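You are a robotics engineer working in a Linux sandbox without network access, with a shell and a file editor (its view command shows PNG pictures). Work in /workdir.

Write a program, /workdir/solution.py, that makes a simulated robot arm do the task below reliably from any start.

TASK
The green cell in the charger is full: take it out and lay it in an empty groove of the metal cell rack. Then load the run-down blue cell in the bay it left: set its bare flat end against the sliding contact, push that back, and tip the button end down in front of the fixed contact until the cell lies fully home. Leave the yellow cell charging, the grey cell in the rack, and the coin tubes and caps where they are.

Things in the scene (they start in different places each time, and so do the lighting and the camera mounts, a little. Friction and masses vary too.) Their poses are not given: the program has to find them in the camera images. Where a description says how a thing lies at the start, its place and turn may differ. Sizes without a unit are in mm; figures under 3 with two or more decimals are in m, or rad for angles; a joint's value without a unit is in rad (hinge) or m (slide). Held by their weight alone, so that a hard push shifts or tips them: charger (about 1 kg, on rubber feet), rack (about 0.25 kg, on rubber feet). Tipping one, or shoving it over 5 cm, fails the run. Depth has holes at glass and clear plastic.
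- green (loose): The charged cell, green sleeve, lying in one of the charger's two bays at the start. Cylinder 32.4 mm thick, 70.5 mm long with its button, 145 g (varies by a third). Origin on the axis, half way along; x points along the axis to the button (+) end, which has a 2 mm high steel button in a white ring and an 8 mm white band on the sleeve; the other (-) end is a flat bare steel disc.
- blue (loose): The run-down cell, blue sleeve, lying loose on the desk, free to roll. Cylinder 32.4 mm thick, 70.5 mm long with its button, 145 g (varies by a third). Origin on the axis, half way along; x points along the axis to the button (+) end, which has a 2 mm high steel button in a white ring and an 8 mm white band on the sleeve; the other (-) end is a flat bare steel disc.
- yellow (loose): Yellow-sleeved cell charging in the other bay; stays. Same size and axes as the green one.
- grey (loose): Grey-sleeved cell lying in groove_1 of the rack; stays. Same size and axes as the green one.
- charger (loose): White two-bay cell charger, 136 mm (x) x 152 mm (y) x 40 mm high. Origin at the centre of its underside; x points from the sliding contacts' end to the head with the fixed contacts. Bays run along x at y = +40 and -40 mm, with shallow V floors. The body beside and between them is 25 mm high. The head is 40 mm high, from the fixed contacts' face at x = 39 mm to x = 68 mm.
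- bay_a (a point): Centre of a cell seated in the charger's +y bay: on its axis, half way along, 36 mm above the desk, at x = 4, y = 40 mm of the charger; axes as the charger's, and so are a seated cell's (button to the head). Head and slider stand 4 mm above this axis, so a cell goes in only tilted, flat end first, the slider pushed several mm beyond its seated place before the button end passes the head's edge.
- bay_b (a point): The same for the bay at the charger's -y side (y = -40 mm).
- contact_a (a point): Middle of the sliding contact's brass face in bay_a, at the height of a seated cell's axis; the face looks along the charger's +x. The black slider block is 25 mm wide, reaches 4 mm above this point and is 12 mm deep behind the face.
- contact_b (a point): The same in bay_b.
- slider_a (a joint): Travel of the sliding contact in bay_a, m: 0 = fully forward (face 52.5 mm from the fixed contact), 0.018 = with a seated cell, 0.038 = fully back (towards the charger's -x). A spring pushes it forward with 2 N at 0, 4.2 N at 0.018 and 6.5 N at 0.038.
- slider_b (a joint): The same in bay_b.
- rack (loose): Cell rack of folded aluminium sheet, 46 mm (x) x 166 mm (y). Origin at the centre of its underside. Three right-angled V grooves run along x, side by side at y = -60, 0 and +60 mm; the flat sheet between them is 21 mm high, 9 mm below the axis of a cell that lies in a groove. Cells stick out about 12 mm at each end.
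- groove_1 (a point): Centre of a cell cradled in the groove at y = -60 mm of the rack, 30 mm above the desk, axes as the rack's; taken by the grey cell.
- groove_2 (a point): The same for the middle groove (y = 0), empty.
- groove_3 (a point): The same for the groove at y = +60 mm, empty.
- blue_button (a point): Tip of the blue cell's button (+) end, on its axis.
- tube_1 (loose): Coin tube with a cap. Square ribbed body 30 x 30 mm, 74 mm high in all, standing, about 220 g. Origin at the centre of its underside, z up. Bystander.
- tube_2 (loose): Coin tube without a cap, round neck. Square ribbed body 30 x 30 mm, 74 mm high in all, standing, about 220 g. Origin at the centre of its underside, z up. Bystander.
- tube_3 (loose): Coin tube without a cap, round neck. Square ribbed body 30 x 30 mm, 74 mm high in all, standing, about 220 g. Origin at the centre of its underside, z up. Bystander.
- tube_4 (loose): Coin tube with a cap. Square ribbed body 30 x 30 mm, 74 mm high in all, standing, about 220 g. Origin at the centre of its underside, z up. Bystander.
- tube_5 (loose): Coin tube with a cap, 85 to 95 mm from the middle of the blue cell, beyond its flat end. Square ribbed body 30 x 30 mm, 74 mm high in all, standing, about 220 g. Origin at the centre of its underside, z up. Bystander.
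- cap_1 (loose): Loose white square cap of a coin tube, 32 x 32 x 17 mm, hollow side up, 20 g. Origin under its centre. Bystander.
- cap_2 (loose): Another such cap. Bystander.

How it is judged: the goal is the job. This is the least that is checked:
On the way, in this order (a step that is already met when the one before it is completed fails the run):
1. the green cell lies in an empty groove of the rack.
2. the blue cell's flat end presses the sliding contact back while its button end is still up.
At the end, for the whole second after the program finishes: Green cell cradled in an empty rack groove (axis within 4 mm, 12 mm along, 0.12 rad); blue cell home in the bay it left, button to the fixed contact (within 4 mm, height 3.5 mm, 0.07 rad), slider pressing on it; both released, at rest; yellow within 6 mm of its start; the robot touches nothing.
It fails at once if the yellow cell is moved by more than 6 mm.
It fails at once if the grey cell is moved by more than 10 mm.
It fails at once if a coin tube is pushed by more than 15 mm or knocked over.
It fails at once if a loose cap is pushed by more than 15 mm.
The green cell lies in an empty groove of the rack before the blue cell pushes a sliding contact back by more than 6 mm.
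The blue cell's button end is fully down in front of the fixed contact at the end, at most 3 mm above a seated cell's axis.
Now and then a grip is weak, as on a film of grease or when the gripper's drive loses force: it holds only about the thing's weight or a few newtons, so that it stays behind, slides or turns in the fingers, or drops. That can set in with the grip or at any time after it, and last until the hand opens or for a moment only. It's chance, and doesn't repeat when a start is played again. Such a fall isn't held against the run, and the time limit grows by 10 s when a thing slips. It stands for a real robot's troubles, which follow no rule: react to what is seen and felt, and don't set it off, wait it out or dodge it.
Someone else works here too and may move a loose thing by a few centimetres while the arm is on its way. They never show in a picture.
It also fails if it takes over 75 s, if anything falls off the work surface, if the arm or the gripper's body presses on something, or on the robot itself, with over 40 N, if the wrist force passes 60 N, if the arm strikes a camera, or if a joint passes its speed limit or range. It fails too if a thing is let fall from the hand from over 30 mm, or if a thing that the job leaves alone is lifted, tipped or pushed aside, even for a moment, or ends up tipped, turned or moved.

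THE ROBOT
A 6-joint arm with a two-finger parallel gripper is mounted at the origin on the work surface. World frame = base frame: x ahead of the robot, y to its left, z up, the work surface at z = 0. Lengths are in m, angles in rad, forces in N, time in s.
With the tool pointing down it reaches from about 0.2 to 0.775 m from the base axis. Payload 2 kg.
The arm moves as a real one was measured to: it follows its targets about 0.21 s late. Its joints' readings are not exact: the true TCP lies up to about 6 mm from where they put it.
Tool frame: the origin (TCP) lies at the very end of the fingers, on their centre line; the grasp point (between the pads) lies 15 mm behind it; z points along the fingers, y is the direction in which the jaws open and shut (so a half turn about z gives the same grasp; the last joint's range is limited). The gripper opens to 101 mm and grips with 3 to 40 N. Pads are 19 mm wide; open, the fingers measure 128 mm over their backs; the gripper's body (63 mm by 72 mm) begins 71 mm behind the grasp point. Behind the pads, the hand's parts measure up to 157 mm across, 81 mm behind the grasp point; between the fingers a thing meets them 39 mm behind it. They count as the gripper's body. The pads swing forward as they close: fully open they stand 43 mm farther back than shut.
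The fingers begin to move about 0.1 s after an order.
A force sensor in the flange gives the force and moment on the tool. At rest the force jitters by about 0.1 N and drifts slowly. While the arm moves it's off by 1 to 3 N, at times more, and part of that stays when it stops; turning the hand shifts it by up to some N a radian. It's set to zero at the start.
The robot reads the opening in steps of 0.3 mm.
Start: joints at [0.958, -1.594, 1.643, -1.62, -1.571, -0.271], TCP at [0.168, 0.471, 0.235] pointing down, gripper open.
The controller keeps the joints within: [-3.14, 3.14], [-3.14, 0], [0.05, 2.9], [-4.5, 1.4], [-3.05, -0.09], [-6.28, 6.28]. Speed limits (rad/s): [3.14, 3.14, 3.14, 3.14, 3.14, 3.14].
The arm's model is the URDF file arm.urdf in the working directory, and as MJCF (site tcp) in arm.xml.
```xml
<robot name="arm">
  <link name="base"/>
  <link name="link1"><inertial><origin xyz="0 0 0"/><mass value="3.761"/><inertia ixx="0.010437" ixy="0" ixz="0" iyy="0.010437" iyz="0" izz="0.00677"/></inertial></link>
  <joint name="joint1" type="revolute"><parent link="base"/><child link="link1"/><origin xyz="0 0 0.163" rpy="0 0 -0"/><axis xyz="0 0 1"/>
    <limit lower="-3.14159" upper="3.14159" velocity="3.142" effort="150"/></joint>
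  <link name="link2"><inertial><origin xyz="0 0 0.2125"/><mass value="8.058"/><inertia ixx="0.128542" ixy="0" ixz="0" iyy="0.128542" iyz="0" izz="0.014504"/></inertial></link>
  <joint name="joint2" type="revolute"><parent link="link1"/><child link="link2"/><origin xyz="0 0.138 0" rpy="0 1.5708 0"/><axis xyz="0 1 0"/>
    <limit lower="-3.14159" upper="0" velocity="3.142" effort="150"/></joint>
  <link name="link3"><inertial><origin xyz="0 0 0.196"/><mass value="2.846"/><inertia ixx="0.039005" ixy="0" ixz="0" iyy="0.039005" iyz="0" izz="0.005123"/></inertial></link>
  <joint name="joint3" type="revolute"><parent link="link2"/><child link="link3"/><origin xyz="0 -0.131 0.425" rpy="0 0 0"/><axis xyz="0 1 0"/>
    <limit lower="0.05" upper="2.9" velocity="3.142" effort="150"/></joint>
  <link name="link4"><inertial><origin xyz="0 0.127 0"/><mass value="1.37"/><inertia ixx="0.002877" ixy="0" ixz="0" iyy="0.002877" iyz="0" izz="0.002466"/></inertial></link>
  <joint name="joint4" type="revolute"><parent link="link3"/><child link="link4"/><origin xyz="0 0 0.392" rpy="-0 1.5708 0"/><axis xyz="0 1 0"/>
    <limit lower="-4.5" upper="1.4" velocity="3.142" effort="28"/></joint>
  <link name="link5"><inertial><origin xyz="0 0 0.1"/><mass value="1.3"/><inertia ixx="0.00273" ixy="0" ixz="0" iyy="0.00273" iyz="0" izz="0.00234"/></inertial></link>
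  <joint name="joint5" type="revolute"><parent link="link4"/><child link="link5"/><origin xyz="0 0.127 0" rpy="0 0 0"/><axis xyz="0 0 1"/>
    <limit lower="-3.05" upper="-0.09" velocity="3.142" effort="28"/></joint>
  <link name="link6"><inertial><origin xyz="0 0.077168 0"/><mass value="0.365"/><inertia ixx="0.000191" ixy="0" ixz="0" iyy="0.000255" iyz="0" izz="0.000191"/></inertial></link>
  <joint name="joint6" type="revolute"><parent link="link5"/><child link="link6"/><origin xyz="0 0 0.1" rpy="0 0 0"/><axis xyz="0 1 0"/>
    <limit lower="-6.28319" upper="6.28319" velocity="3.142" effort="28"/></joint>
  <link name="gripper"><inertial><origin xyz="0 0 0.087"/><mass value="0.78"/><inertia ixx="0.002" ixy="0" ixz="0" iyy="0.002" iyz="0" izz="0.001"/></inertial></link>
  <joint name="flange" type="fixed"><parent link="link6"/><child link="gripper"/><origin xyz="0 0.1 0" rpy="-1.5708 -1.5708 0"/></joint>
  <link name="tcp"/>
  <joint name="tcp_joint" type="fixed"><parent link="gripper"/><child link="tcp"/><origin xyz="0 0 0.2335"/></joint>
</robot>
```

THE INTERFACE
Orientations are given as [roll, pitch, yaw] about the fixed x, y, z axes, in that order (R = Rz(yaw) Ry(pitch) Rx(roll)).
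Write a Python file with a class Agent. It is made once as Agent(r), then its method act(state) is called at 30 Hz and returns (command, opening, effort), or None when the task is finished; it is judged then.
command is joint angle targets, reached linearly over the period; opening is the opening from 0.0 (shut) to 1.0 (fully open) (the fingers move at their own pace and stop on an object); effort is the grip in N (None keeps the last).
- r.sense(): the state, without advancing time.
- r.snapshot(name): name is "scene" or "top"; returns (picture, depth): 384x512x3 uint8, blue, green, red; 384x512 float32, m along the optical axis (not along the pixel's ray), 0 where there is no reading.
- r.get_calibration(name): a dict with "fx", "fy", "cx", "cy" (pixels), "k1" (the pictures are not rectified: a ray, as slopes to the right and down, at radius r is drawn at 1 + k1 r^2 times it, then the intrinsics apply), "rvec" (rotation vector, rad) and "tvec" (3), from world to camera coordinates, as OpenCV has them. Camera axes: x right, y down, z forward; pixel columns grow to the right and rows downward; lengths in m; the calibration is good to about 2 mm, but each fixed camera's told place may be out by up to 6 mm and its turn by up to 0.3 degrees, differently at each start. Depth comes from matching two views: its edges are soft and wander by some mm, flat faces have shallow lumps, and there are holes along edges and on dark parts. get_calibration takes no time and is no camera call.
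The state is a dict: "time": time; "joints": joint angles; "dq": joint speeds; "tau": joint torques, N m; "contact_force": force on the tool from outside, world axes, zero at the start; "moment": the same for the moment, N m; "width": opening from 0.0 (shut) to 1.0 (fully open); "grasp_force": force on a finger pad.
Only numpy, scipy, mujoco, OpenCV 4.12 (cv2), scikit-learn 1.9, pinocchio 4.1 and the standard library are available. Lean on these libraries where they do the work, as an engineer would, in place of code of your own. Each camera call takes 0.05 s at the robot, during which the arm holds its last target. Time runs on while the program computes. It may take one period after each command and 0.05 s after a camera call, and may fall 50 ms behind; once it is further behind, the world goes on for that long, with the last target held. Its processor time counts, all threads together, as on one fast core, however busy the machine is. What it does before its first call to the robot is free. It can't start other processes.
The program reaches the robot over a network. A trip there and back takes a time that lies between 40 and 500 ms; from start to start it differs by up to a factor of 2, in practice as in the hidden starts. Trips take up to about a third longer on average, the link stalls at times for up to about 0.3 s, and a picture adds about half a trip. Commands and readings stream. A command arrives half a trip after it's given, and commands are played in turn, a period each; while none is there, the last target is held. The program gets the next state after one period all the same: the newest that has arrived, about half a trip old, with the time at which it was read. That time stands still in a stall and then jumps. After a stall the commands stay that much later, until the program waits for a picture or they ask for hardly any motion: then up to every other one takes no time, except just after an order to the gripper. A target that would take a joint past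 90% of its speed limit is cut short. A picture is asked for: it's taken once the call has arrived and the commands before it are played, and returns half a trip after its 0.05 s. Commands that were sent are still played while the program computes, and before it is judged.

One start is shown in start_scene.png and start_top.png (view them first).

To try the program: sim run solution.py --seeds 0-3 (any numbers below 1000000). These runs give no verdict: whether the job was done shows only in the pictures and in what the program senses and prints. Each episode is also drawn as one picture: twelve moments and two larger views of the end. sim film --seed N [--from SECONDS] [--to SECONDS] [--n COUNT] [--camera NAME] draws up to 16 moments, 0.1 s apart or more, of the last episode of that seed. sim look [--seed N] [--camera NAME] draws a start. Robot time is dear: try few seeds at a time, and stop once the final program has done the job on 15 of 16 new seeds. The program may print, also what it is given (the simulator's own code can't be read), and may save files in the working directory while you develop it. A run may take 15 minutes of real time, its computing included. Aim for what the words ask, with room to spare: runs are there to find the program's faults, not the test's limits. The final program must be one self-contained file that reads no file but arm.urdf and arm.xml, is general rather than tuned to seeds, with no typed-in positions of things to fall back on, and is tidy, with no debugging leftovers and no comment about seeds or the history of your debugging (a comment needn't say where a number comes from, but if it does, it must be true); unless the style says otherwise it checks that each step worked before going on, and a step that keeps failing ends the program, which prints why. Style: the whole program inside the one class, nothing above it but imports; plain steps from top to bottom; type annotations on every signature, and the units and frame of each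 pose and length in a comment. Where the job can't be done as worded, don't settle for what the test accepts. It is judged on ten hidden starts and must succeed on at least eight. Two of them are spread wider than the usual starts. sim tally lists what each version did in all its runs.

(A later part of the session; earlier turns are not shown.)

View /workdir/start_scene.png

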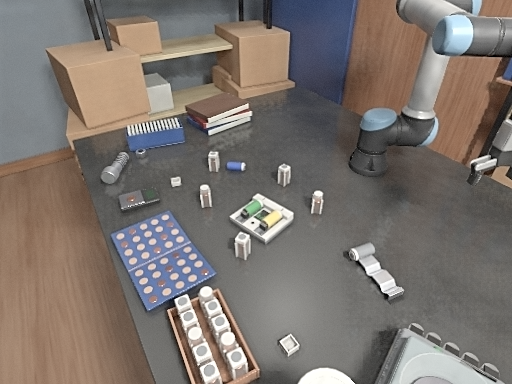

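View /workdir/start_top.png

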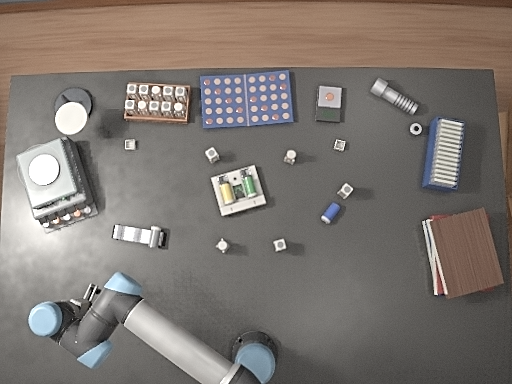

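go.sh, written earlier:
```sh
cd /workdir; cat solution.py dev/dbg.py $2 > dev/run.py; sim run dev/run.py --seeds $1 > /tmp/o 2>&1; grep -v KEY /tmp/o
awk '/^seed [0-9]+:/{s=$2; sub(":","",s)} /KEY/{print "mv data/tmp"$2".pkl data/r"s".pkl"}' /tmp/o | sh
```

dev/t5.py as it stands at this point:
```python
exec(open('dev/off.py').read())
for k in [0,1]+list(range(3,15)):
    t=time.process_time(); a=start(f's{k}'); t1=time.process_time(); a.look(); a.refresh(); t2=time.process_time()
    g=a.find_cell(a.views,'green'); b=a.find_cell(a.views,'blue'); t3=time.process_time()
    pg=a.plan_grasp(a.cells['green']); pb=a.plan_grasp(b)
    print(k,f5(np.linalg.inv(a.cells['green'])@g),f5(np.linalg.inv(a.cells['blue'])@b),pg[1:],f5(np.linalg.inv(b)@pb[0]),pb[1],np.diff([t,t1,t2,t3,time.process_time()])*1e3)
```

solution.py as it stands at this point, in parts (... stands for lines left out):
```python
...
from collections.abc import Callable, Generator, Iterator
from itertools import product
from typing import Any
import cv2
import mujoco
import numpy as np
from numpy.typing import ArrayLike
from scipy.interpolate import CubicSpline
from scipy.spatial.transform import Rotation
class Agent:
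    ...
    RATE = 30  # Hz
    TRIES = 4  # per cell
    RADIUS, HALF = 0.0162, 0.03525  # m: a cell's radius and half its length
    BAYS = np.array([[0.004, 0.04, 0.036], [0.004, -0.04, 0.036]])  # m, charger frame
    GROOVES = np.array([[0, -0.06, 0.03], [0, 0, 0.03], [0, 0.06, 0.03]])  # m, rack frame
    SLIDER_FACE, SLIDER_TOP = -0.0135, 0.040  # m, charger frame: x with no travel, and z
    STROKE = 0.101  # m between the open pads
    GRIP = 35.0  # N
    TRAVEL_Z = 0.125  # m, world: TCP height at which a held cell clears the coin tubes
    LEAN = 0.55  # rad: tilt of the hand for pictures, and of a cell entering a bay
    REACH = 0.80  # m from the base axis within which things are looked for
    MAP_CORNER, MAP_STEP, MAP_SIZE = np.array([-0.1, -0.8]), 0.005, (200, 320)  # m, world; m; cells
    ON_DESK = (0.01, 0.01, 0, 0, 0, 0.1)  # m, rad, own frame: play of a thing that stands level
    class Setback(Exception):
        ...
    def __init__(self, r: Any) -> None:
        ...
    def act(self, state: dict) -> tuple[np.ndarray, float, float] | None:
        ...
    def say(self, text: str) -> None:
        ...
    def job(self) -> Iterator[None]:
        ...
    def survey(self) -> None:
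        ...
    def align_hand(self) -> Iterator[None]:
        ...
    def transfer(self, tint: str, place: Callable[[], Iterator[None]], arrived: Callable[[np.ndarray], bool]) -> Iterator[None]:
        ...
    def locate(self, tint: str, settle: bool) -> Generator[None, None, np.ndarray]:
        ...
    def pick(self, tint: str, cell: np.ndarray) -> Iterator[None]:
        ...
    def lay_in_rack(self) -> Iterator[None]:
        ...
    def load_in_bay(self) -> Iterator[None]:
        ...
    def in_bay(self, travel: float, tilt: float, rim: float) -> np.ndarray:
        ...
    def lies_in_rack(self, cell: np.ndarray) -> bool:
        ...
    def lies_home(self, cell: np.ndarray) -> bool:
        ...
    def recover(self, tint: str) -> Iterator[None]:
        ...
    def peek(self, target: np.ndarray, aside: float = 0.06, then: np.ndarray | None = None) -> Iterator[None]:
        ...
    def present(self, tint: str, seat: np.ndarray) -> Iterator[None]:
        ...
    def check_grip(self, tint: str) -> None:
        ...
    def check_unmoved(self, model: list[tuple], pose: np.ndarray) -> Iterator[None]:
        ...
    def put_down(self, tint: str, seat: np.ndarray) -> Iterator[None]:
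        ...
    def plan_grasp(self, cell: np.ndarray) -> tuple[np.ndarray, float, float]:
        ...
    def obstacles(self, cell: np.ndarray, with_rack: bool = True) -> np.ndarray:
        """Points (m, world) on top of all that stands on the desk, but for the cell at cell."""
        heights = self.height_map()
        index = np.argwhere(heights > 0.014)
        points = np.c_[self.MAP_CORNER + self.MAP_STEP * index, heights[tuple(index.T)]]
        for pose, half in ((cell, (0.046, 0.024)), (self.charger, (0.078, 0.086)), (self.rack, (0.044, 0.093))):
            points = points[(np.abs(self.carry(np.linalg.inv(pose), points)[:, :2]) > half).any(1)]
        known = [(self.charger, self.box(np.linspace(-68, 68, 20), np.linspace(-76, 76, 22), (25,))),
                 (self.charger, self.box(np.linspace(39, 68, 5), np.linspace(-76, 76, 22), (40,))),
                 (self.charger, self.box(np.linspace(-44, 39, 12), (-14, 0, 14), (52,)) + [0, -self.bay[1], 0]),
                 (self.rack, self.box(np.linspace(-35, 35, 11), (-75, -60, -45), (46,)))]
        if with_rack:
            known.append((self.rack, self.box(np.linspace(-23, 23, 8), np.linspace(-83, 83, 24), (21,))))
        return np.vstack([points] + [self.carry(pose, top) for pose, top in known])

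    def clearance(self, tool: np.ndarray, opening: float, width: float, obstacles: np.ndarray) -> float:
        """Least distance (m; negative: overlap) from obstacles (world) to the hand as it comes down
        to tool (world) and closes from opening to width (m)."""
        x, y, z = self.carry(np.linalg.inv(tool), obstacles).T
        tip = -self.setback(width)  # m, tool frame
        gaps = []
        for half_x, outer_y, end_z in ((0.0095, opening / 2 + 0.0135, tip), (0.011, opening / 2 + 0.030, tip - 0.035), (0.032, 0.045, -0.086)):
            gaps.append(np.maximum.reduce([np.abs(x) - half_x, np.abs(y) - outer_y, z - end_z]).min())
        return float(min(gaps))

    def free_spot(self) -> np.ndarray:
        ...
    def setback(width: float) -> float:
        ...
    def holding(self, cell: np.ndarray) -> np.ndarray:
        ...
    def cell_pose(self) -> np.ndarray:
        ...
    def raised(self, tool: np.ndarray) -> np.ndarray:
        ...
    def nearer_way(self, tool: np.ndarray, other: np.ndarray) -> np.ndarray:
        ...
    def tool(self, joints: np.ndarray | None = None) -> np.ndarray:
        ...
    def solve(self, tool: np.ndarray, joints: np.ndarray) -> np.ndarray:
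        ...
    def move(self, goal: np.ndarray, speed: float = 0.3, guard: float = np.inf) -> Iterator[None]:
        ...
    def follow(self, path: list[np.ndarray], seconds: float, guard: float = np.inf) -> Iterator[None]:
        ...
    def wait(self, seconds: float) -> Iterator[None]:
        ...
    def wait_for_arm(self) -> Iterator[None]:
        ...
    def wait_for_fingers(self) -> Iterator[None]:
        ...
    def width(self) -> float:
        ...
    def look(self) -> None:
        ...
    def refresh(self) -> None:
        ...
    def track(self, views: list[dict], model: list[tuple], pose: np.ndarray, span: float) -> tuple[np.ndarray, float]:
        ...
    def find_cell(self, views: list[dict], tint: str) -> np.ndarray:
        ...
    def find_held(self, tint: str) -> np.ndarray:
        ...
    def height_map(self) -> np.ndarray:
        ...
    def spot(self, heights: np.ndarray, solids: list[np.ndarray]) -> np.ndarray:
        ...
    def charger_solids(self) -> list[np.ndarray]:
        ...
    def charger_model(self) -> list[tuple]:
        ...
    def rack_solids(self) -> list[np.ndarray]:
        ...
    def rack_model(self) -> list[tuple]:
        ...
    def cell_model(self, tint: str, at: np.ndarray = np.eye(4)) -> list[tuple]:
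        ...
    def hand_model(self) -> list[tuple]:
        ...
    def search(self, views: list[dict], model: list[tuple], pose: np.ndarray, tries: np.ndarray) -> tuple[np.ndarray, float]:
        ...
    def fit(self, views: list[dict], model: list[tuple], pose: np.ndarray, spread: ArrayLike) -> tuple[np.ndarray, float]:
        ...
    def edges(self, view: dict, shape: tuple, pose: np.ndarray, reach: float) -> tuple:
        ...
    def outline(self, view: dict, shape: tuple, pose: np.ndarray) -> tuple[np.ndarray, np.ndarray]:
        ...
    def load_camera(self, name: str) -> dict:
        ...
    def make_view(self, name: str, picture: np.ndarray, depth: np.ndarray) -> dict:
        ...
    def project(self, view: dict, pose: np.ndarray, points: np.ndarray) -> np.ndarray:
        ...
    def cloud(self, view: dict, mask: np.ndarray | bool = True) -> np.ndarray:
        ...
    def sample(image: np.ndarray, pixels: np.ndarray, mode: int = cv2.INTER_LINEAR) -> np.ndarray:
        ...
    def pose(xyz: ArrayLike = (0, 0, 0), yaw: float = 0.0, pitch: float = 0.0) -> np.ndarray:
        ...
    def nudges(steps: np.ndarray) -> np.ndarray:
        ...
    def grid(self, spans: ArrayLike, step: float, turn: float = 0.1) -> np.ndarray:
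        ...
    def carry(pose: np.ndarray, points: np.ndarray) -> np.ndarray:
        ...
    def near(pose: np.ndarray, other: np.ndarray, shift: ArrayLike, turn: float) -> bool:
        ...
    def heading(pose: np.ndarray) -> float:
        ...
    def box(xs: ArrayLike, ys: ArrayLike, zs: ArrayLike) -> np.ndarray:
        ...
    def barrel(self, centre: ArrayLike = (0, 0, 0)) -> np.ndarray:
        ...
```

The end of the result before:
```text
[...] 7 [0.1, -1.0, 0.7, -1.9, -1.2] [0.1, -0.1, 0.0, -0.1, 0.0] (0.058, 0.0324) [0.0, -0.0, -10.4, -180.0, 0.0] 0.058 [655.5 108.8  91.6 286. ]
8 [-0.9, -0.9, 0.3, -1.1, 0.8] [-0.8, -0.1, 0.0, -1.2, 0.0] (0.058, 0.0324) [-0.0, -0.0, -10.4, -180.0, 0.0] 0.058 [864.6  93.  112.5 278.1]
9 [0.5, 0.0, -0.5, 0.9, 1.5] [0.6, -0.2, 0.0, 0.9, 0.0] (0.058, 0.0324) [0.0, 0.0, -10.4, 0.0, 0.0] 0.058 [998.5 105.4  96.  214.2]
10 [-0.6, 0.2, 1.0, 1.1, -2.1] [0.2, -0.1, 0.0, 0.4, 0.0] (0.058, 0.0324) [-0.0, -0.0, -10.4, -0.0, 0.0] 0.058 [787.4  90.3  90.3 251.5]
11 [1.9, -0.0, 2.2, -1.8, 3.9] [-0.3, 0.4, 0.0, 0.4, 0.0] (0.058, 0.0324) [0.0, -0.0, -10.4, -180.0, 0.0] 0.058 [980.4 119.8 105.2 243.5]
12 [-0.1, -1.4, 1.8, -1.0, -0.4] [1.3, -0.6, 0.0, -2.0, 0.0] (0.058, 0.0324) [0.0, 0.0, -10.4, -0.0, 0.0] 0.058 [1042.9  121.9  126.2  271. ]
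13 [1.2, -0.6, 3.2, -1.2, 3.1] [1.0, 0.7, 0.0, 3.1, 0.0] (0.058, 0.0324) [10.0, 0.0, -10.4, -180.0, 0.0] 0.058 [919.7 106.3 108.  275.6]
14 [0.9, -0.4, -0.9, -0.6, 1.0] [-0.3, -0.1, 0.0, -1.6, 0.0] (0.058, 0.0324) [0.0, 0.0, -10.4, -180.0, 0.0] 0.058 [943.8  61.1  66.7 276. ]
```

```bash
cd /workdir; python - <<'E'
s=open('solution.py').read()
s=s.replace("""        return np.vstack([points] + [self.carry(pose, top) for pose, top in known])
""","""        points = np.vstack([points] + [self.carry(pose, top) for pose, top in known])
        return points[np.linalg.norm(points - cell[:3, 3], axis=1) < 0.3]
""").replace("(cell, (0.046, 0.024))","(cell, (0.046, 0.027))").replace("heights > 0.014","heights > 0.016")
s=s.replace("z - end_z]).min())","z - end_z]).min(initial=0.1))")
open('solution.py','w').write(s)
E
sh dev/go.sh 0
```

```text
seed 0: ran (61.87 s, 0.8 s of it while the program computed)
  peaks (forces smoothed over 0.04 s; joint_speed as a share of its limit): {'wrist_N': 13.45, 'joint_speed': 0.66}
  printed:
      0.4 s    blue at [535.4, -271.5, 16.2, 34.6, 0.0] bay [-31.1, 176.8, -19.8, -123.1, 0.0] rack [714.5, -95.1, 16.2, 106.8, 0.0] look 0
      4.2 s  hand lined up: it is [ 2.1 -0.2 -4.9] mm from where it was told
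      4.2 s    green at [572.2, -95.5, 37.7, 156.2, 4.3] bay [1.8, 0.1, 1.7, -1.4, 4.3] rack [558.1, -6.5, 37.7, -131.5, 4.3] look 1
      4.2 s    grasp [0.0, 0.0, -10.4, 0.0, 0.0] (0.058, 0.0324)
     13.3 s    held change [0.6, 0.0, 0.0, 0.0, 0.0] look 3
     16.0 s    held change [1.6, 0.0, 0.0, 0.0, 0.0] look 4
     19.8 s    touched at [-0.0, -0.2, 2.6, 0.0, 0.0]
     21.7 s    green at [465.0, 457.7, 30.6, -73.1, -1.7] bay [311.2, -470.9, -5.4, 129.2, -1.7] rack [-1.5, 59.8, 30.6, -0.8, -1.7] look 5
     21.7 s  the green cell is in place
     25.2 s    blue at [536.6, -270.5, 16.2, 36.5, 0.0] bay [-31.8, 175.5, -19.8, -121.2, 0.0] rack [714.0, -93.7, 16.2, 108.7, 0.0] look 6
     25.2 s    grasp [-0.0, -0.0, -10.4, -180.0, 0.0] (0.058, 0.0324)
     30.4 s  blue cell: the hand met something
     34.4 s    held change [6.5, 0.0, 0.0, 0.0, 0.0] look 8
     39.9 s    touched at [0.0, -0.0, 0.9, 0.0, 0.0]
     41.6 s    blue at [542.0, -272.4, 16.2, 89.5, 0.0] bay [-37.6, 175.2, -19.8, -68.2, 0.0] rack [717.4, -89.2, 16.2, 161.8, 0.0] look 9
     41.6 s    grasp [0.0, 0.0, -10.4, -180.0, 0.0] (0.058, 0.0324)
     48.4 s    held change [2.0, 0.0, 0.0, 0.0, 0.0] look 11
     50.1 s    held change [-2.6, 0.0, 0.0, 0.0, 0.0] look 12
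     53.5 s    held change [-2.2, 0.0, 0.0, 0.0, 0.0] look 13
     58.8 s    touched at [0.4, 0.0, 1.8, 0.0, 0.1]
     60.4 s  the charger has moved by 4 mm
     60.4 s    blue at [577.3, -96.9, 36.0, 158.6, 2.1] bay [0.6, -0.3, -0.0, 0.1, 2.1] rack [561.0, -2.1, 36.0, -129.1, 2.1] look 14
     60.4 s  the blue cell is in place
     60.4 s  done
seed 0 drawn, picture: /workdir/pics/film_17_0.png
1 run
```

View /workdir/pics/film_17_0.png

```bash
cd /workdir; cat > dev/lg.py <<'E'
exec(open('dev/off.py').read())
D=load(sys.argv[1]); a=Base(None); a.offset=D['shots'][-1]['offset']; t0,t1=map(float,sys.argv[2:4]); st=int(sys.argv[4]) if len(sys.argv)>4 else 2
C=np.linalg.inv(D['shots'][1]['charger']) if len(sys.argv)>5 else np.eye(4)
for i,(s,q,o,e) in enumerate(D['log']):
    if t0<s['time']<t1 and i%st==0: print(f"{s['time']:.2f}",(C@a.tool(q))[:3,3]*1e3,(C@a.tool(s['joints']))[:3,3]*1e3,'F',C[:3,:3]@s['contact_force'],f"w {s['width']*101:.1f} g {s['grasp_force']:.1f} o {o*1e3:.0f} e {e}")
E
python dev/lg.py r0 7 11 3 c; echo;  python dev/lg.py r0 28.5 31 2; echo; python dev/lg.py r0 50 58 4 c
```

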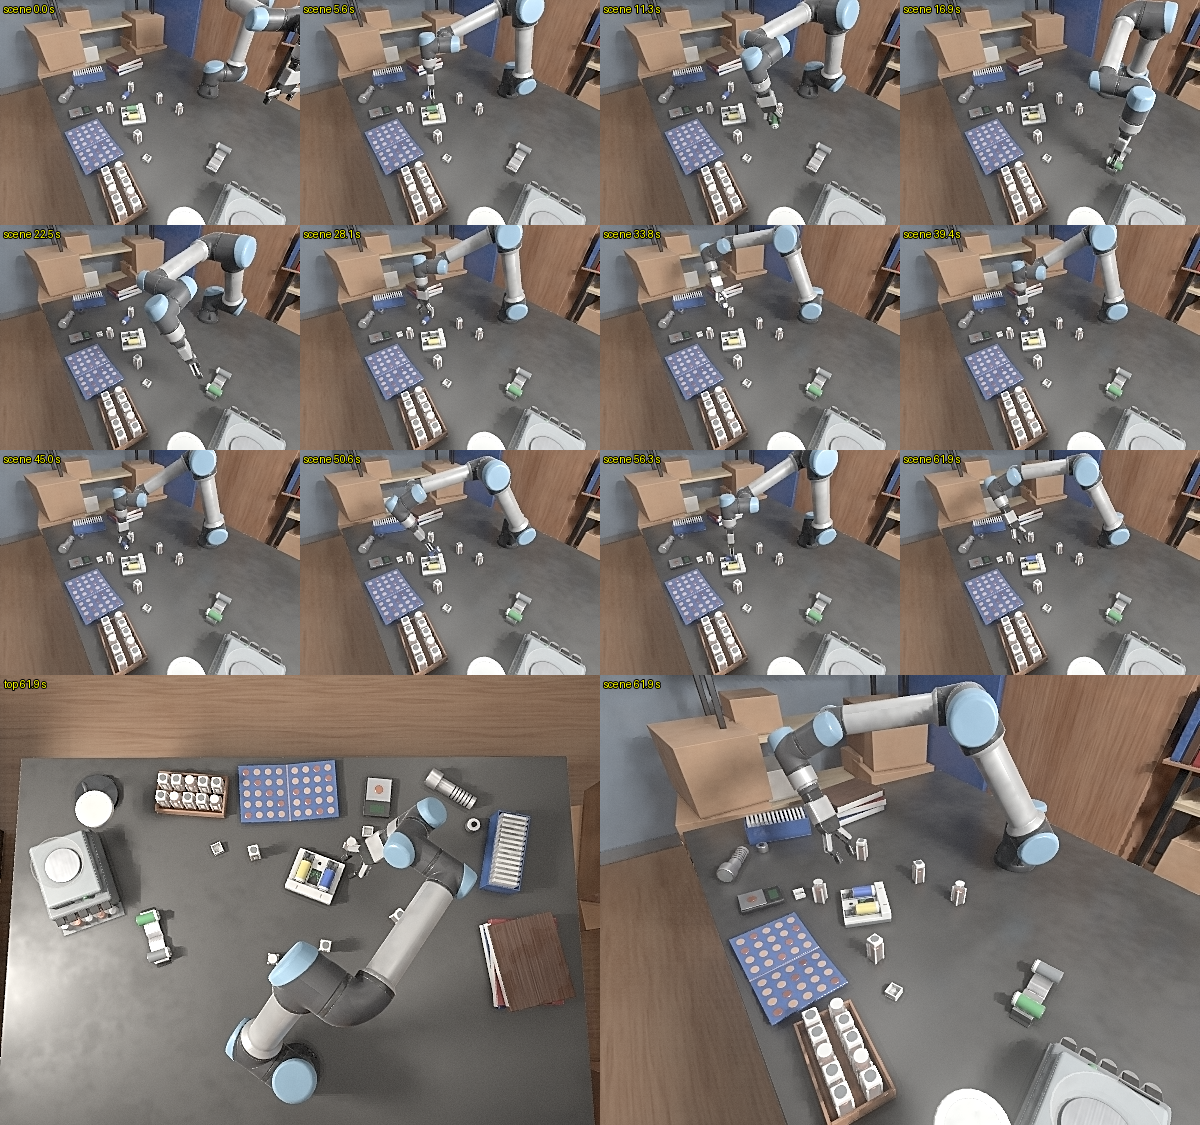

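```text
7.04 [ 4.  40.  27.9] [ 3.8 40.  52.3] F [ 7.5 10.9  1. ] w 57.9 g 0.0 o 58 e 35.0
7.14 [ 4.  40.  25.8] [ 3.9 40.  43.8] F [ 7.9 10.2  1.5] w 57.9 g 0.0 o 58 e 35.0
7.26 [ 4.  40.  25.6] [ 4.  40.  35.1] F [ 7.8 10.3 -0.3] w 57.9 g 0.0 o 0 e 10.0
7.34 [ 4.  40.  25.6] [ 4.  40.  30.7] F [ 6.9 11.   0.1] w 57.9 g 0.0 o 0 e 10.0
7.45 [ 4.  40.  25.6] [ 4.  40.  27.6] F [ 7.2 10.7  0. ] w 56.9 g 0.0 o 0 e 10.0
7.55 [ 4.  40.  25.6] [ 4.  40.  26.4] F [ 7.2 10.2  0.3] w 44.4 g 0.0 o 0 e 10.0
7.65 [ 4.  40.  25.6] [ 4.  40.2 25.9] F [ 9.6 19.9  6.4] w 32.0 g 6.1 o 0 e 10.0
7.75 [ 4.  40.  25.6] [ 4.  40.3 26. ] F [10.4 12.8  6. ] w 32.0 g 10.2 o 0 e 10.0
7.85 [ 4.  40.  25.6] [ 3.9 40.3 25.9] F [10.6 12.9  6.7] w 32.0 g 10.3 o 0 e 35.0
7.95 [ 4.  40.  25.6] [ 3.9 40.5 26.1] F [12.  13.6  9.7] w 30.7 g 32.9 o 0 e 35.0
8.05 [ 4.  40.  25.9] [ 3.9 40.5 26.1] F [12.1 13.5  9.7] w 30.7 g 33.0 o 0 e 35.0
8.15 [ 4. 40. 29.] [ 3.9 40.5 26.1] F [12.2 13.5 10.1] w 30.7 g 33.0 o 0 e 35.0
8.24 [ 4.  40.  35.5] [ 3.9 40.5 26.1] F [11.4 13.8  8.3] w 30.7 g 32.8 o 0 e 35.0
8.35 [ 4.  40.  43.1] [ 4.1 40.3 26.8] F [ 6.  11.9 -3.1] w 30.7 g 32.2 o 0 e 35.0
8.45 [ 4.  40.  48.7] [ 4.1 40.1 29.9] F [ 6.5 10.6 -3.5] w 30.7 g 32.2 o 0 e 35.0
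8.55 [ 4.  40.  50.5] [ 4.2 40.  35.3] F [ 8.9 10.6 -3.5] w 30.7 g 32.3 o 0 e 35.0
8.65 [ 4. 40. 52.] [ 4.6 40.  41.3] F [11.1 11.7 -2.8] w 30.7 g 32.3 o 0 e 35.0
8.73 [ 4.  40.  66.2] [ 4.6 40.  45.3] F [10.7 10.1 -1.9] w 30.7 g 32.3 o 0 e 35.0
8.85 [ 4.  40.  92.4] [ 4.1 40.  49.1] F [ 8.  10.4 -2.2] w 30.7 g 32.4 o 0 e 35.0
8.95 [  4.   40.  115.9] [ 4.3 40.  55.1] F [ 8.9 12.1 -3.1] w 30.7 g 32.4 o 0 e 35.0
9.04 [  4.   40.  124.8] [ 4.2 40.  68.1] F [ 8.  11.1 -1.9] w 30.7 g 32.4 o 0 e 35.0
9.16 [  4.  40. 125.] [ 3.5 40.  92. ] F [ 7.1 10.2 -0.9] w 30.7 g 32.4 o 0 e 35.0
9.25 [  4.3  39.5 125. ] [  3.3  40.  108.2] F [ 7.4 10.7 -0.1] w 30.7 g 32.4 o 0 e 35.0
9.35 [  5.3  38.  125. ] [  3.5  40.  118. ] F [ 6.8 10.3 -1.3] w 30.7 g 32.4 o 0 e 35.0
9.45 [  7.3  35.1 125. ] [  3.9  39.9 122.2] F [ 7.8 10.8 -1.3] w 30.7 g 32.4 o 0 e 35.0
9.55 [ 10.5  30.4 125. ] [  4.5  39.3 123.8] F [ 7.3 10.8 -1.7] w 30.7 g 32.4 o 0 e 35.0
9.65 [ 15.1  23.6 125. ] [  5.5  37.9 124.5] F [ 6.9 11.7 -1.1] w 30.7 g 32.4 o 0 e 35.0
9.75 [ 21.2  14.6 125. ] [  7.2  35.4 124.7] F [ 7.2 11.6 -1.3] w 30.7 g 32.4 o 0 e 35.0
9.85 [ 28.8   3.4 125. ] [ 10.   31.3 124.8] F [ 7.2 10.5 -0.3] w 30.7 g 32.5 o 0 e 35.0
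9.95 [ 37.9 -10.1 125. ] [ 14.1  25.2 124.8] F [ 7.7 10.2 -1.4] w 30.7 g 32.5 o 0 e 35.0
10.05 [ 48.5 -25.8 125. ] [ 19.5  17.  124.8] F [ 8.   8.6 -1.2] w 30.7 g 32.5 o 0 e 35.0
10.15 [ 60.5 -43.5 125. ] [ 26.5   6.6 124.9] F [ 7.6  7.9 -1.5] w 30.7 g 32.5 o 0 e 35.0
10.25 [ 73.7 -63.  125. ] [ 34.9  -6.  124.8] F [ 9.   8.6 -0.4] w 30.7 g 32.5 o 0 e 35.0
10.34 [ 88.  -84.2 125. ] [ 43.9 -19.5 124.8] F [ 7.2  8.3 -1.5] w 30.7 g 32.5 o 0 e 35.0
10.45 [ 103.3 -106.7  125. ] [ 56.  -37.7 124.8] F [ 7.6  5.3 -1.1] w 30.7 g 32.5 o 0 e 35.0
10.53 [ 119.2 -130.2  125. ] [ 66.4 -53.2 124.8] F [5.3 5.6 0.5] w 30.7 g 32.5 o 0 e 35.0
10.65 [ 135.6 -154.5  125. ] [ 82.2 -76.9 124.7] F [4.4 4.7 1. ] w 30.7 g 32.5 o 0 e 35.0
10.75 [ 152.2 -179.1  125. ] [ 96.9 -98.7 124.8] F [4.4 4.9 1.3] w 30.7 g 32.5 o 0 e 35.0
10.84 [ 168.8 -203.6  125. ] [ 111.  -119.8  124.8] F [ 3.6  3.3 -1.7] w 30.7 g 32.5 o 0 e 35.0
10.95 [ 185.2 -227.9  125. ] [ 128.2 -145.5  124.8] F [ 0.2  1.5 -0.6] w 30.7 g 32.5 o 0 e 35.0

28.73 [ 536.6 -270.5    7.1] [ 536.6 -270.5   36.5] F [ -8.5 -15.3   0.5] w 57.9 g 0.0 o 58 e 35.0
28.79 [ 536.6 -270.5    6. ] [ 536.6 -270.5   35.6] F [ -8.6 -15.4   0.9] w 57.9 g 0.0 o 58 e 35.0
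28.85 [ 536.6 -270.5    5.8] [ 536.7 -270.6   34.1] F [ -8.6 -15.7   0.6] w 57.9 g 0.0 o 58 e 35.0
28.93 [ 536.6 -270.5    5.8] [ 536.7 -270.6   30.3] F [ -8.2 -15.9   1.1] w 57.9 g 0.0 o 0 e 10.0
28.99 [ 536.6 -270.5    5.8] [ 536.8 -270.6   25.7] F [ -7.8 -15.9   0.8] w 57.9 g 0.0 o 0 e 10.0
29.06 [ 536.6 -270.5    5.8] [ 536.7 -270.6   20.7] F [ -8.6 -15.2   0.9] w 57.9 g 0.0 o 0 e 10.0
29.11 [ 536.6 -270.5    5.8] [ 536.7 -270.5   17.1] F [ -8.6 -15.9   0.7] w 57.9 g 0.0 o 0 e 10.0
29.19 [ 536.6 -270.5    5.8] [ 536.6 -270.5   12.2] F [ -8.6 -16.4   0.3] w 57.9 g 0.0 o 0 e 10.0
29.26 [ 536.6 -270.5    5.8] [ 536.6 -270.5    9.5] F [ -8.8 -15.7   0. ] w 57.9 g 0.0 o 0 e 10.0
29.32 [ 536.6 -270.5    5.8] [ 536.6 -270.5    8. ] F [ -8.6 -15.9   0.4] w 55.0 g 0.0 o 0 e 10.0
29.39 [ 536.6 -270.5    5.8] [ 536.6 -270.5    6.9] F [ -8.8 -15.6  -0.4] w 45.7 g 0.0 o 0 e 10.0
29.46 [ 536.6 -270.5    5.8] [ 536.7 -270.6    6.4] F [ -7.7 -16.7   0.9] w 37.1 g 0.3 o 0 e 10.0
29.52 [ 536.6 -270.5    5.8] [ 536.7 -270.6    6.3] F [-10.1 -14.6   5.6] w 32.0 g 9.5 o 0 e 10.0
29.58 [ 536.6 -270.5    5.8] [ 536.7 -270.6    6.3] F [-10.8 -14.2   7. ] w 32.0 g 9.5 o 0 e 10.0
29.66 [ 536.6 -270.5    5.8] [ 536.7 -270.6    6.3] F [-10.9 -14.4   7.5] w 32.0 g 9.6 o 0 e 10.0
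29.73 [ 536.6 -270.5    5.8] [ 536.7 -270.6    6.3] F [-11.1 -14.    8.2] w 32.0 g 9.6 o 0 e 35.0
29.79 [ 536.6 -270.5    5.8] [ 536.7 -270.6    6.3] F [-11.5 -13.9   7.8] w 32.0 g 9.7 o 0 e 35.0
29.86 [ 536.6 -270.5    5.8] [ 536.7 -270.6    6.3] F [-11.  -13.8   8.4] w 32.0 g 9.7 o 0 e 35.0
29.92 [ 536.6 -270.5    6.1] [ 536.9 -270.8    6.6] F [-11.  -14.   10.5] w 30.7 g 30.5 o 0 e 35.0
29.99 [ 536.6 -270.5    7.7] [ 536.9 -270.8    6.5] F [-11.2 -14.   10.5] w 30.7 g 30.4 o 0 e 35.0
30.06 [ 536.6 -270.5   11. ] [ 536.9 -270.8    6.5] F [-11.1 -14.   10.8] w 30.7 g 30.4 o 0 e 35.0
30.12 [ 536.6 -270.5   15.7] [ 536.9 -270.8    6.5] F [-11.2 -13.9  10.6] w 30.7 g 30.4 o 0 e 35.0
30.15 [ 536.6 -270.5   20.9] [ 536.9 -270.8    6.5] F [-11.4 -14.5  10.7] w 30.7 g 30.4 o 0 e 35.0
30.15 [ 536.6 -270.5   25.5] [ 536.9 -270.8    6.5] F [-11.4 -14.5  10.7] w 30.7 g 30.4 o 0 e 35.0
30.15 [ 536.6 -270.5   28.9] [ 536.9 -270.8    6.5] F [-11.4 -14.5  10.7] w 30.7 g 30.4 o 0 e 35.0
30.38 [ 536.5 -270.5    7.3] [ 536.5 -270.4    8.2] F [ -8.1 -15.3  -2.6] w 30.7 g 31.9 o 0 e 35.0
30.45 [ 536.5 -270.5    7.3] [ 536.5 -270.4   10.2] F [ -8.3 -15.9  -2.2] w 30.7 g 31.9 o 0 e 35.0
30.52 [ 536.5 -270.5    7.3] [ 536.5 -270.4   13.1] F [ -8.5 -16.3  -1.9] w 30.7 g 31.9 o 0 e 35.0
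30.59 [ 536.5 -270.5    7.3] [ 536.5 -270.4   16.7] F [ -7.9 -15.6  -2.1] w 30.7 g 31.9 o 0 e 35.0
30.66 [ 536.5 -270.5    7.3] [ 536.6 -270.5   20.5] F [ -9.  -15.9  -0.2] w 30.7 g 31.9 o 0 e 35.0
30.72 [ 536.5 -270.5    7.3] [ 537.1 -270.9   20.1] F [ -9.3 -15.3  -0.4] w 30.7 g 31.9 o 0 e 35.0
30.78 [ 536.5 -270.5    7.4] [ 536.7 -270.5   15.6] F [ -8.3 -14.9  -1.4] w 30.7 g 31.9 o 0 e 35.0
30.86 [ 536.5 -270.5    8.1] [ 536.5 -270.4   11.7] F [ -8.8 -15.6  -1.2] w 30.7 g 31.9 o 0 e 35.0
30.93 [ 536.5 -270.5    9.7] [ 536.4 -270.4    9.6] F [ -8.8 -16.1  -0.8] w 30.7 g 31.9 o 0 e 35.0
30.99 [ 536.5 -270.5   12.6] [ 536.4 -270.4    8.5] F [ -8.6 -15.9  -0.8] w 30.7 g 31.9 o 0 e 35.0

50.18 [26.4 40.  82.6] [26.4 40.  83.2] F [-9.4  8.  -5.8] w 30.7 g 31.9 o 0 e 35.0
50.31 [26.4 40.  78.7] [26.4 40.  83.2] F [-9.5  7.9 -6. ] w 30.7 g 31.9 o 0 e 35.0
50.45 [26.4 40.  71.3] [26.4 40.  82.3] F [-9.6  7.5 -6. ] w 30.7 g 31.9 o 0 e 35.0
50.58 [26.4 40.  62.4] [26.3 40.  79.2] F [-9.4  7.4 -5.6] w 30.7 g 31.9 o 0 e 35.0
50.70 [26.4 40.  54.5] [26.3 40.  74.1] F [-9.1  7.5 -5.1] w 30.7 g 31.9 o 0 e 35.0
50.73 [26.4 40.  49.7] [26.3 40.  72.3] F [-8.9  7.3 -5.2] w 30.7 g 31.9 o 0 e 35.0
50.98 [26.4 40.  48.3] [26.4 40.  59.2] F [-8.9  7.6 -6.2] w 30.7 g 31.9 o 0 e 35.0
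51.11 [26.2 40.  48.3] [26.4 40.  55.1] F [-8.8  8.2 -6.5] w 30.7 g 31.9 o 0 e 35.0
51.25 [24.2 40.  48.3] [26.4 40.  50.9] F [-9.3  7.1 -6. ] w 30.7 g 31.9 o 0 e 35.0
51.38 [19.5 40.  48.3] [26.3 40.  49. ] F [-9.   7.5 -6.3] w 30.7 g 31.9 o 0 e 35.0
51.52 [12.7 40.  48.3] [25.2 40.  48.5] F [-9.1  6.8 -6.1] w 30.7 g 31.9 o 0 e 35.0
51.65 [ 5.3 40.  48.3] [22.3 40.  48.4] F [-6.1  7.6 -5.1] w 30.7 g 31.9 o 0 e 35.0
51.78 [-1.1 40.  48.3] [17.1 40.  48.4] F [-5.3  7.3 -4.8] w 30.7 g 31.9 o 0 e 35.0
51.92 [-5.1 40.  48.3] [10.5 39.9 48.4] F [-3.9  7.9 -4.8] w 30.7 g 31.9 o 0 e 35.0
52.03 [-6.5 40.  48.3] [ 4.7 39.9 48.4] F [-3.9  7.4 -4.1] w 30.7 g 31.9 o 0 e 35.0
52.18 [-6.6 40.  48.3] [-1.2 39.9 48.3] F [-3.3  6.7 -4.2] w 30.7 g 31.9 o 0 e 35.0
52.33 [-6.6 40.  48.3] [-4.3 39.9 48.3] F [-3.   7.5 -3.9] w 30.7 g 31.9 o 0 e 35.0
52.45 [-6.6 40.  48.3] [-5.4 39.8 48.4] F [-3.   7.6 -3.2] w 30.7 g 31.9 o 0 e 35.0
52.58 [-6.6 40.  48.3] [-5.7 39.8 48.4] F [-3.   7.2 -3.8] w 30.7 g 31.9 o 0 e 35.0
52.71 [-6.6 40.  48.3] [-5.8 39.9 48.4] F [-3.1  7.5 -3.9] w 30.7 g 31.9 o 0 e 35.0
52.85 [-6.6 40.  48.3] [-5.9 39.9 48.4] F [-3.3  7.4 -3.9] w 30.7 g 31.9 o 0 e 35.0
52.98 [-6.6 40.  48.3] [-5.9 39.9 48.4] F [-3.2  7.7 -3.8] w 30.7 g 31.9 o 0 e 35.0
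53.12 [-6.6 40.  48.3] [-5.9 39.9 48.4] F [-3.   7.3 -3.7] w 30.7 g 31.9 o 0 e 35.0
53.58 [-6.6 40.  48.2] [-5.9 39.9 48.4] F [-2.9  7.5 -3.9] w 30.7 g 31.9 o 0 e 35.0
53.72 [-6.5 40.  47.7] [-5.9 39.9 48.3] F [-2.9  7.2 -3.8] w 30.7 g 31.9 o 0 e 35.0
53.85 [-6.4 40.  46.5] [-5.8 39.9 48.2] F [-3.4  7.3 -3.6] w 30.7 g 31.9 o 0 e 35.0
53.98 [-6.3 40.  44.7] [-5.9 39.9 47.7] F [-3.   7.4 -3.7] w 30.7 g 31.9 o 0 e 35.0
54.12 [-6.1 40.  42.3] [-5.9 39.9 46.5] F [-4.8  8.  -3.3] w 30.7 g 32.0 o 0 e 35.0
54.24 [-6.2 40.  39.5] [-5.9 39.9 44.9] F [-3.6  7.4 -3.3] w 30.7 g 32.1 o 0 e 35.0
54.38 [-6.4 40.  36.8] [-5.9 40.  42.4] F [-4.6  7.3 -3.8] w 30.7 g 32.1 o 0 e 35.0
54.52 [-6.7 40.  34.5] [-6.  39.9 39.7] F [-4.2  7.  -4.1] w 30.7 g 32.1 o 0 e 35.0
54.65 [-7.  40.  32.8] [-6.1 39.9 36.9] F [-5.2  8.  -3.3] w 30.7 g 32.1 o 0 e 35.0
54.78 [-7.2 40.  32. ] [-6.2 39.9 34.6] F [-5.7  7.4 -2.4] w 30.7 g 32.1 o 0 e 35.0
54.92 [-7.3 40.  31.8] [-6.2 39.9 32.8] F [-5.8  7.9 -2.7] w 30.7 g 32.1 o 0 e 35.0
55.04 [-6.6 40.  31.6] [-6.3 39.9 31.8] F [-5.5  7.9 -2.7] w 30.7 g 32.1 o 0 e 35.0
55.18 [-3.2 40.  30.3] [-6.3 39.9 31.4] F [-6.3  7.7 -2.7] w 30.7 g 32.1 o 0 e 35.0
55.32 [-1.1 40.  29.6] [-5.6 39.9 31. ] F [-6.6  7.4 -1.5] w 30.7 g 32.2 o 0 e 35.0
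55.45 [-1.  40.  29.6] [-3.4 40.  30.3] F [-6.9  7.5  0.1] w 30.7 g 32.3 o 0 e 35.0
55.58 [-1.  40.  29.6] [-1.5 39.9 29.6] F [-6.8  7.5 -0.6] w 30.7 g 32.3 o 0 e 35.0
55.72 [-1.  40.  29.6] [-0.7 39.9 29.3] F [-7.1  7.8 -0.1] w 30.7 g 32.3 o 0 e 35.0
55.83 [-1.  40.  29.6] [-0.5 39.9 29.3] F [-7.   7.7 -0.7] w 30.7 g 32.3 o 0 e 35.0
55.98 [-1.  40.  29.6] [-0.4 39.9 29.2] F [-7.1  8.3 -0.3] w 30.7 g 32.3 o 0 e 35.0
56.12 [-1.  40.  29.6] [-0.4 39.9 29.2] F [-7.2  7.9 -0.2] w 30.7 g 32.3 o 0 e 35.0
56.25 [-1.  40.  29.6] [-0.4 40.  29.2] F [-7.1  8.1 -0.3] w 30.7 g 32.3 o 0 e 35.0
56.38 [-1.  40.  29.4] [-0.4 39.9 29.2] F [-7.2  7.9 -0.4] w 30.7 g 32.3 o 0 e 35.0
56.52 [-1.  40.  28.9] [-0.4 40.  29.2] F [-7.1  7.9 -0.4] w 30.7 g 32.3 o 0 e 35.0
56.65 [-1.  40.  28.4] [-0.4 39.9 29.1] F [-6.8  7.7 -0.3] w 30.7 g 32.3 o 0 e 35.0
56.78 [-1.  40.  27.8] [-0.4 39.9 28.7] F [-6.9  8.2 -0. ] w 30.7 g 32.3 o 0 e 35.0
56.92 [-1.  40.  27.3] [-0.4 39.9 28.2] F [-7.1  8.  -0.2] w 30.7 g 32.3 o 0 e 35.0
57.05 [-1.  40.  26.8] [-0.4 39.9 27.7] F [-6.6  7.9  0.6] w 30.7 g 32.4 o 0 e 35.0
57.18 [-1.  40.  26.2] [-0.5 40.  27.4] F [-5.1  8.5  5.4] w 30.7 g 32.9 o 0 e 35.0
57.32 [-0.6 40.1 27.3] [-0.7 40.2 27.2] F [-3.5  9.9  9.8] w 30.7 g 33.3 o 0 e 35.0
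57.45 [-0.6 40.1 27.3] [-0.7 40.3 27.2] F [-6.7  9.5  5.9] w 30.7 g 32.9 o 43 e 35.0
57.58 [-0.6 40.1 27.3] [-0.5 40.3 27.3] F [-8.4  9.3  2.8] w 30.7 g 32.6 o 43 e 35.0
57.72 [-0.6 40.1 27.3] [-0.6 40.1 27.3] F [-10.9   7.7   0.3] w 42.5 g 0.0 o 43 e 35.0
57.84 [-0.6 40.1 27.3] [-0.6 40.  27.3] F [-11.    8.    0.2] w 42.8 g 0.0 o 43 e 35.0
57.98 [-0.6 40.1 30.1] [-0.6 40.  27.3] F [-11.4   7.7   0.4] w 42.8 g 0.0 o 43 e 35.0
```

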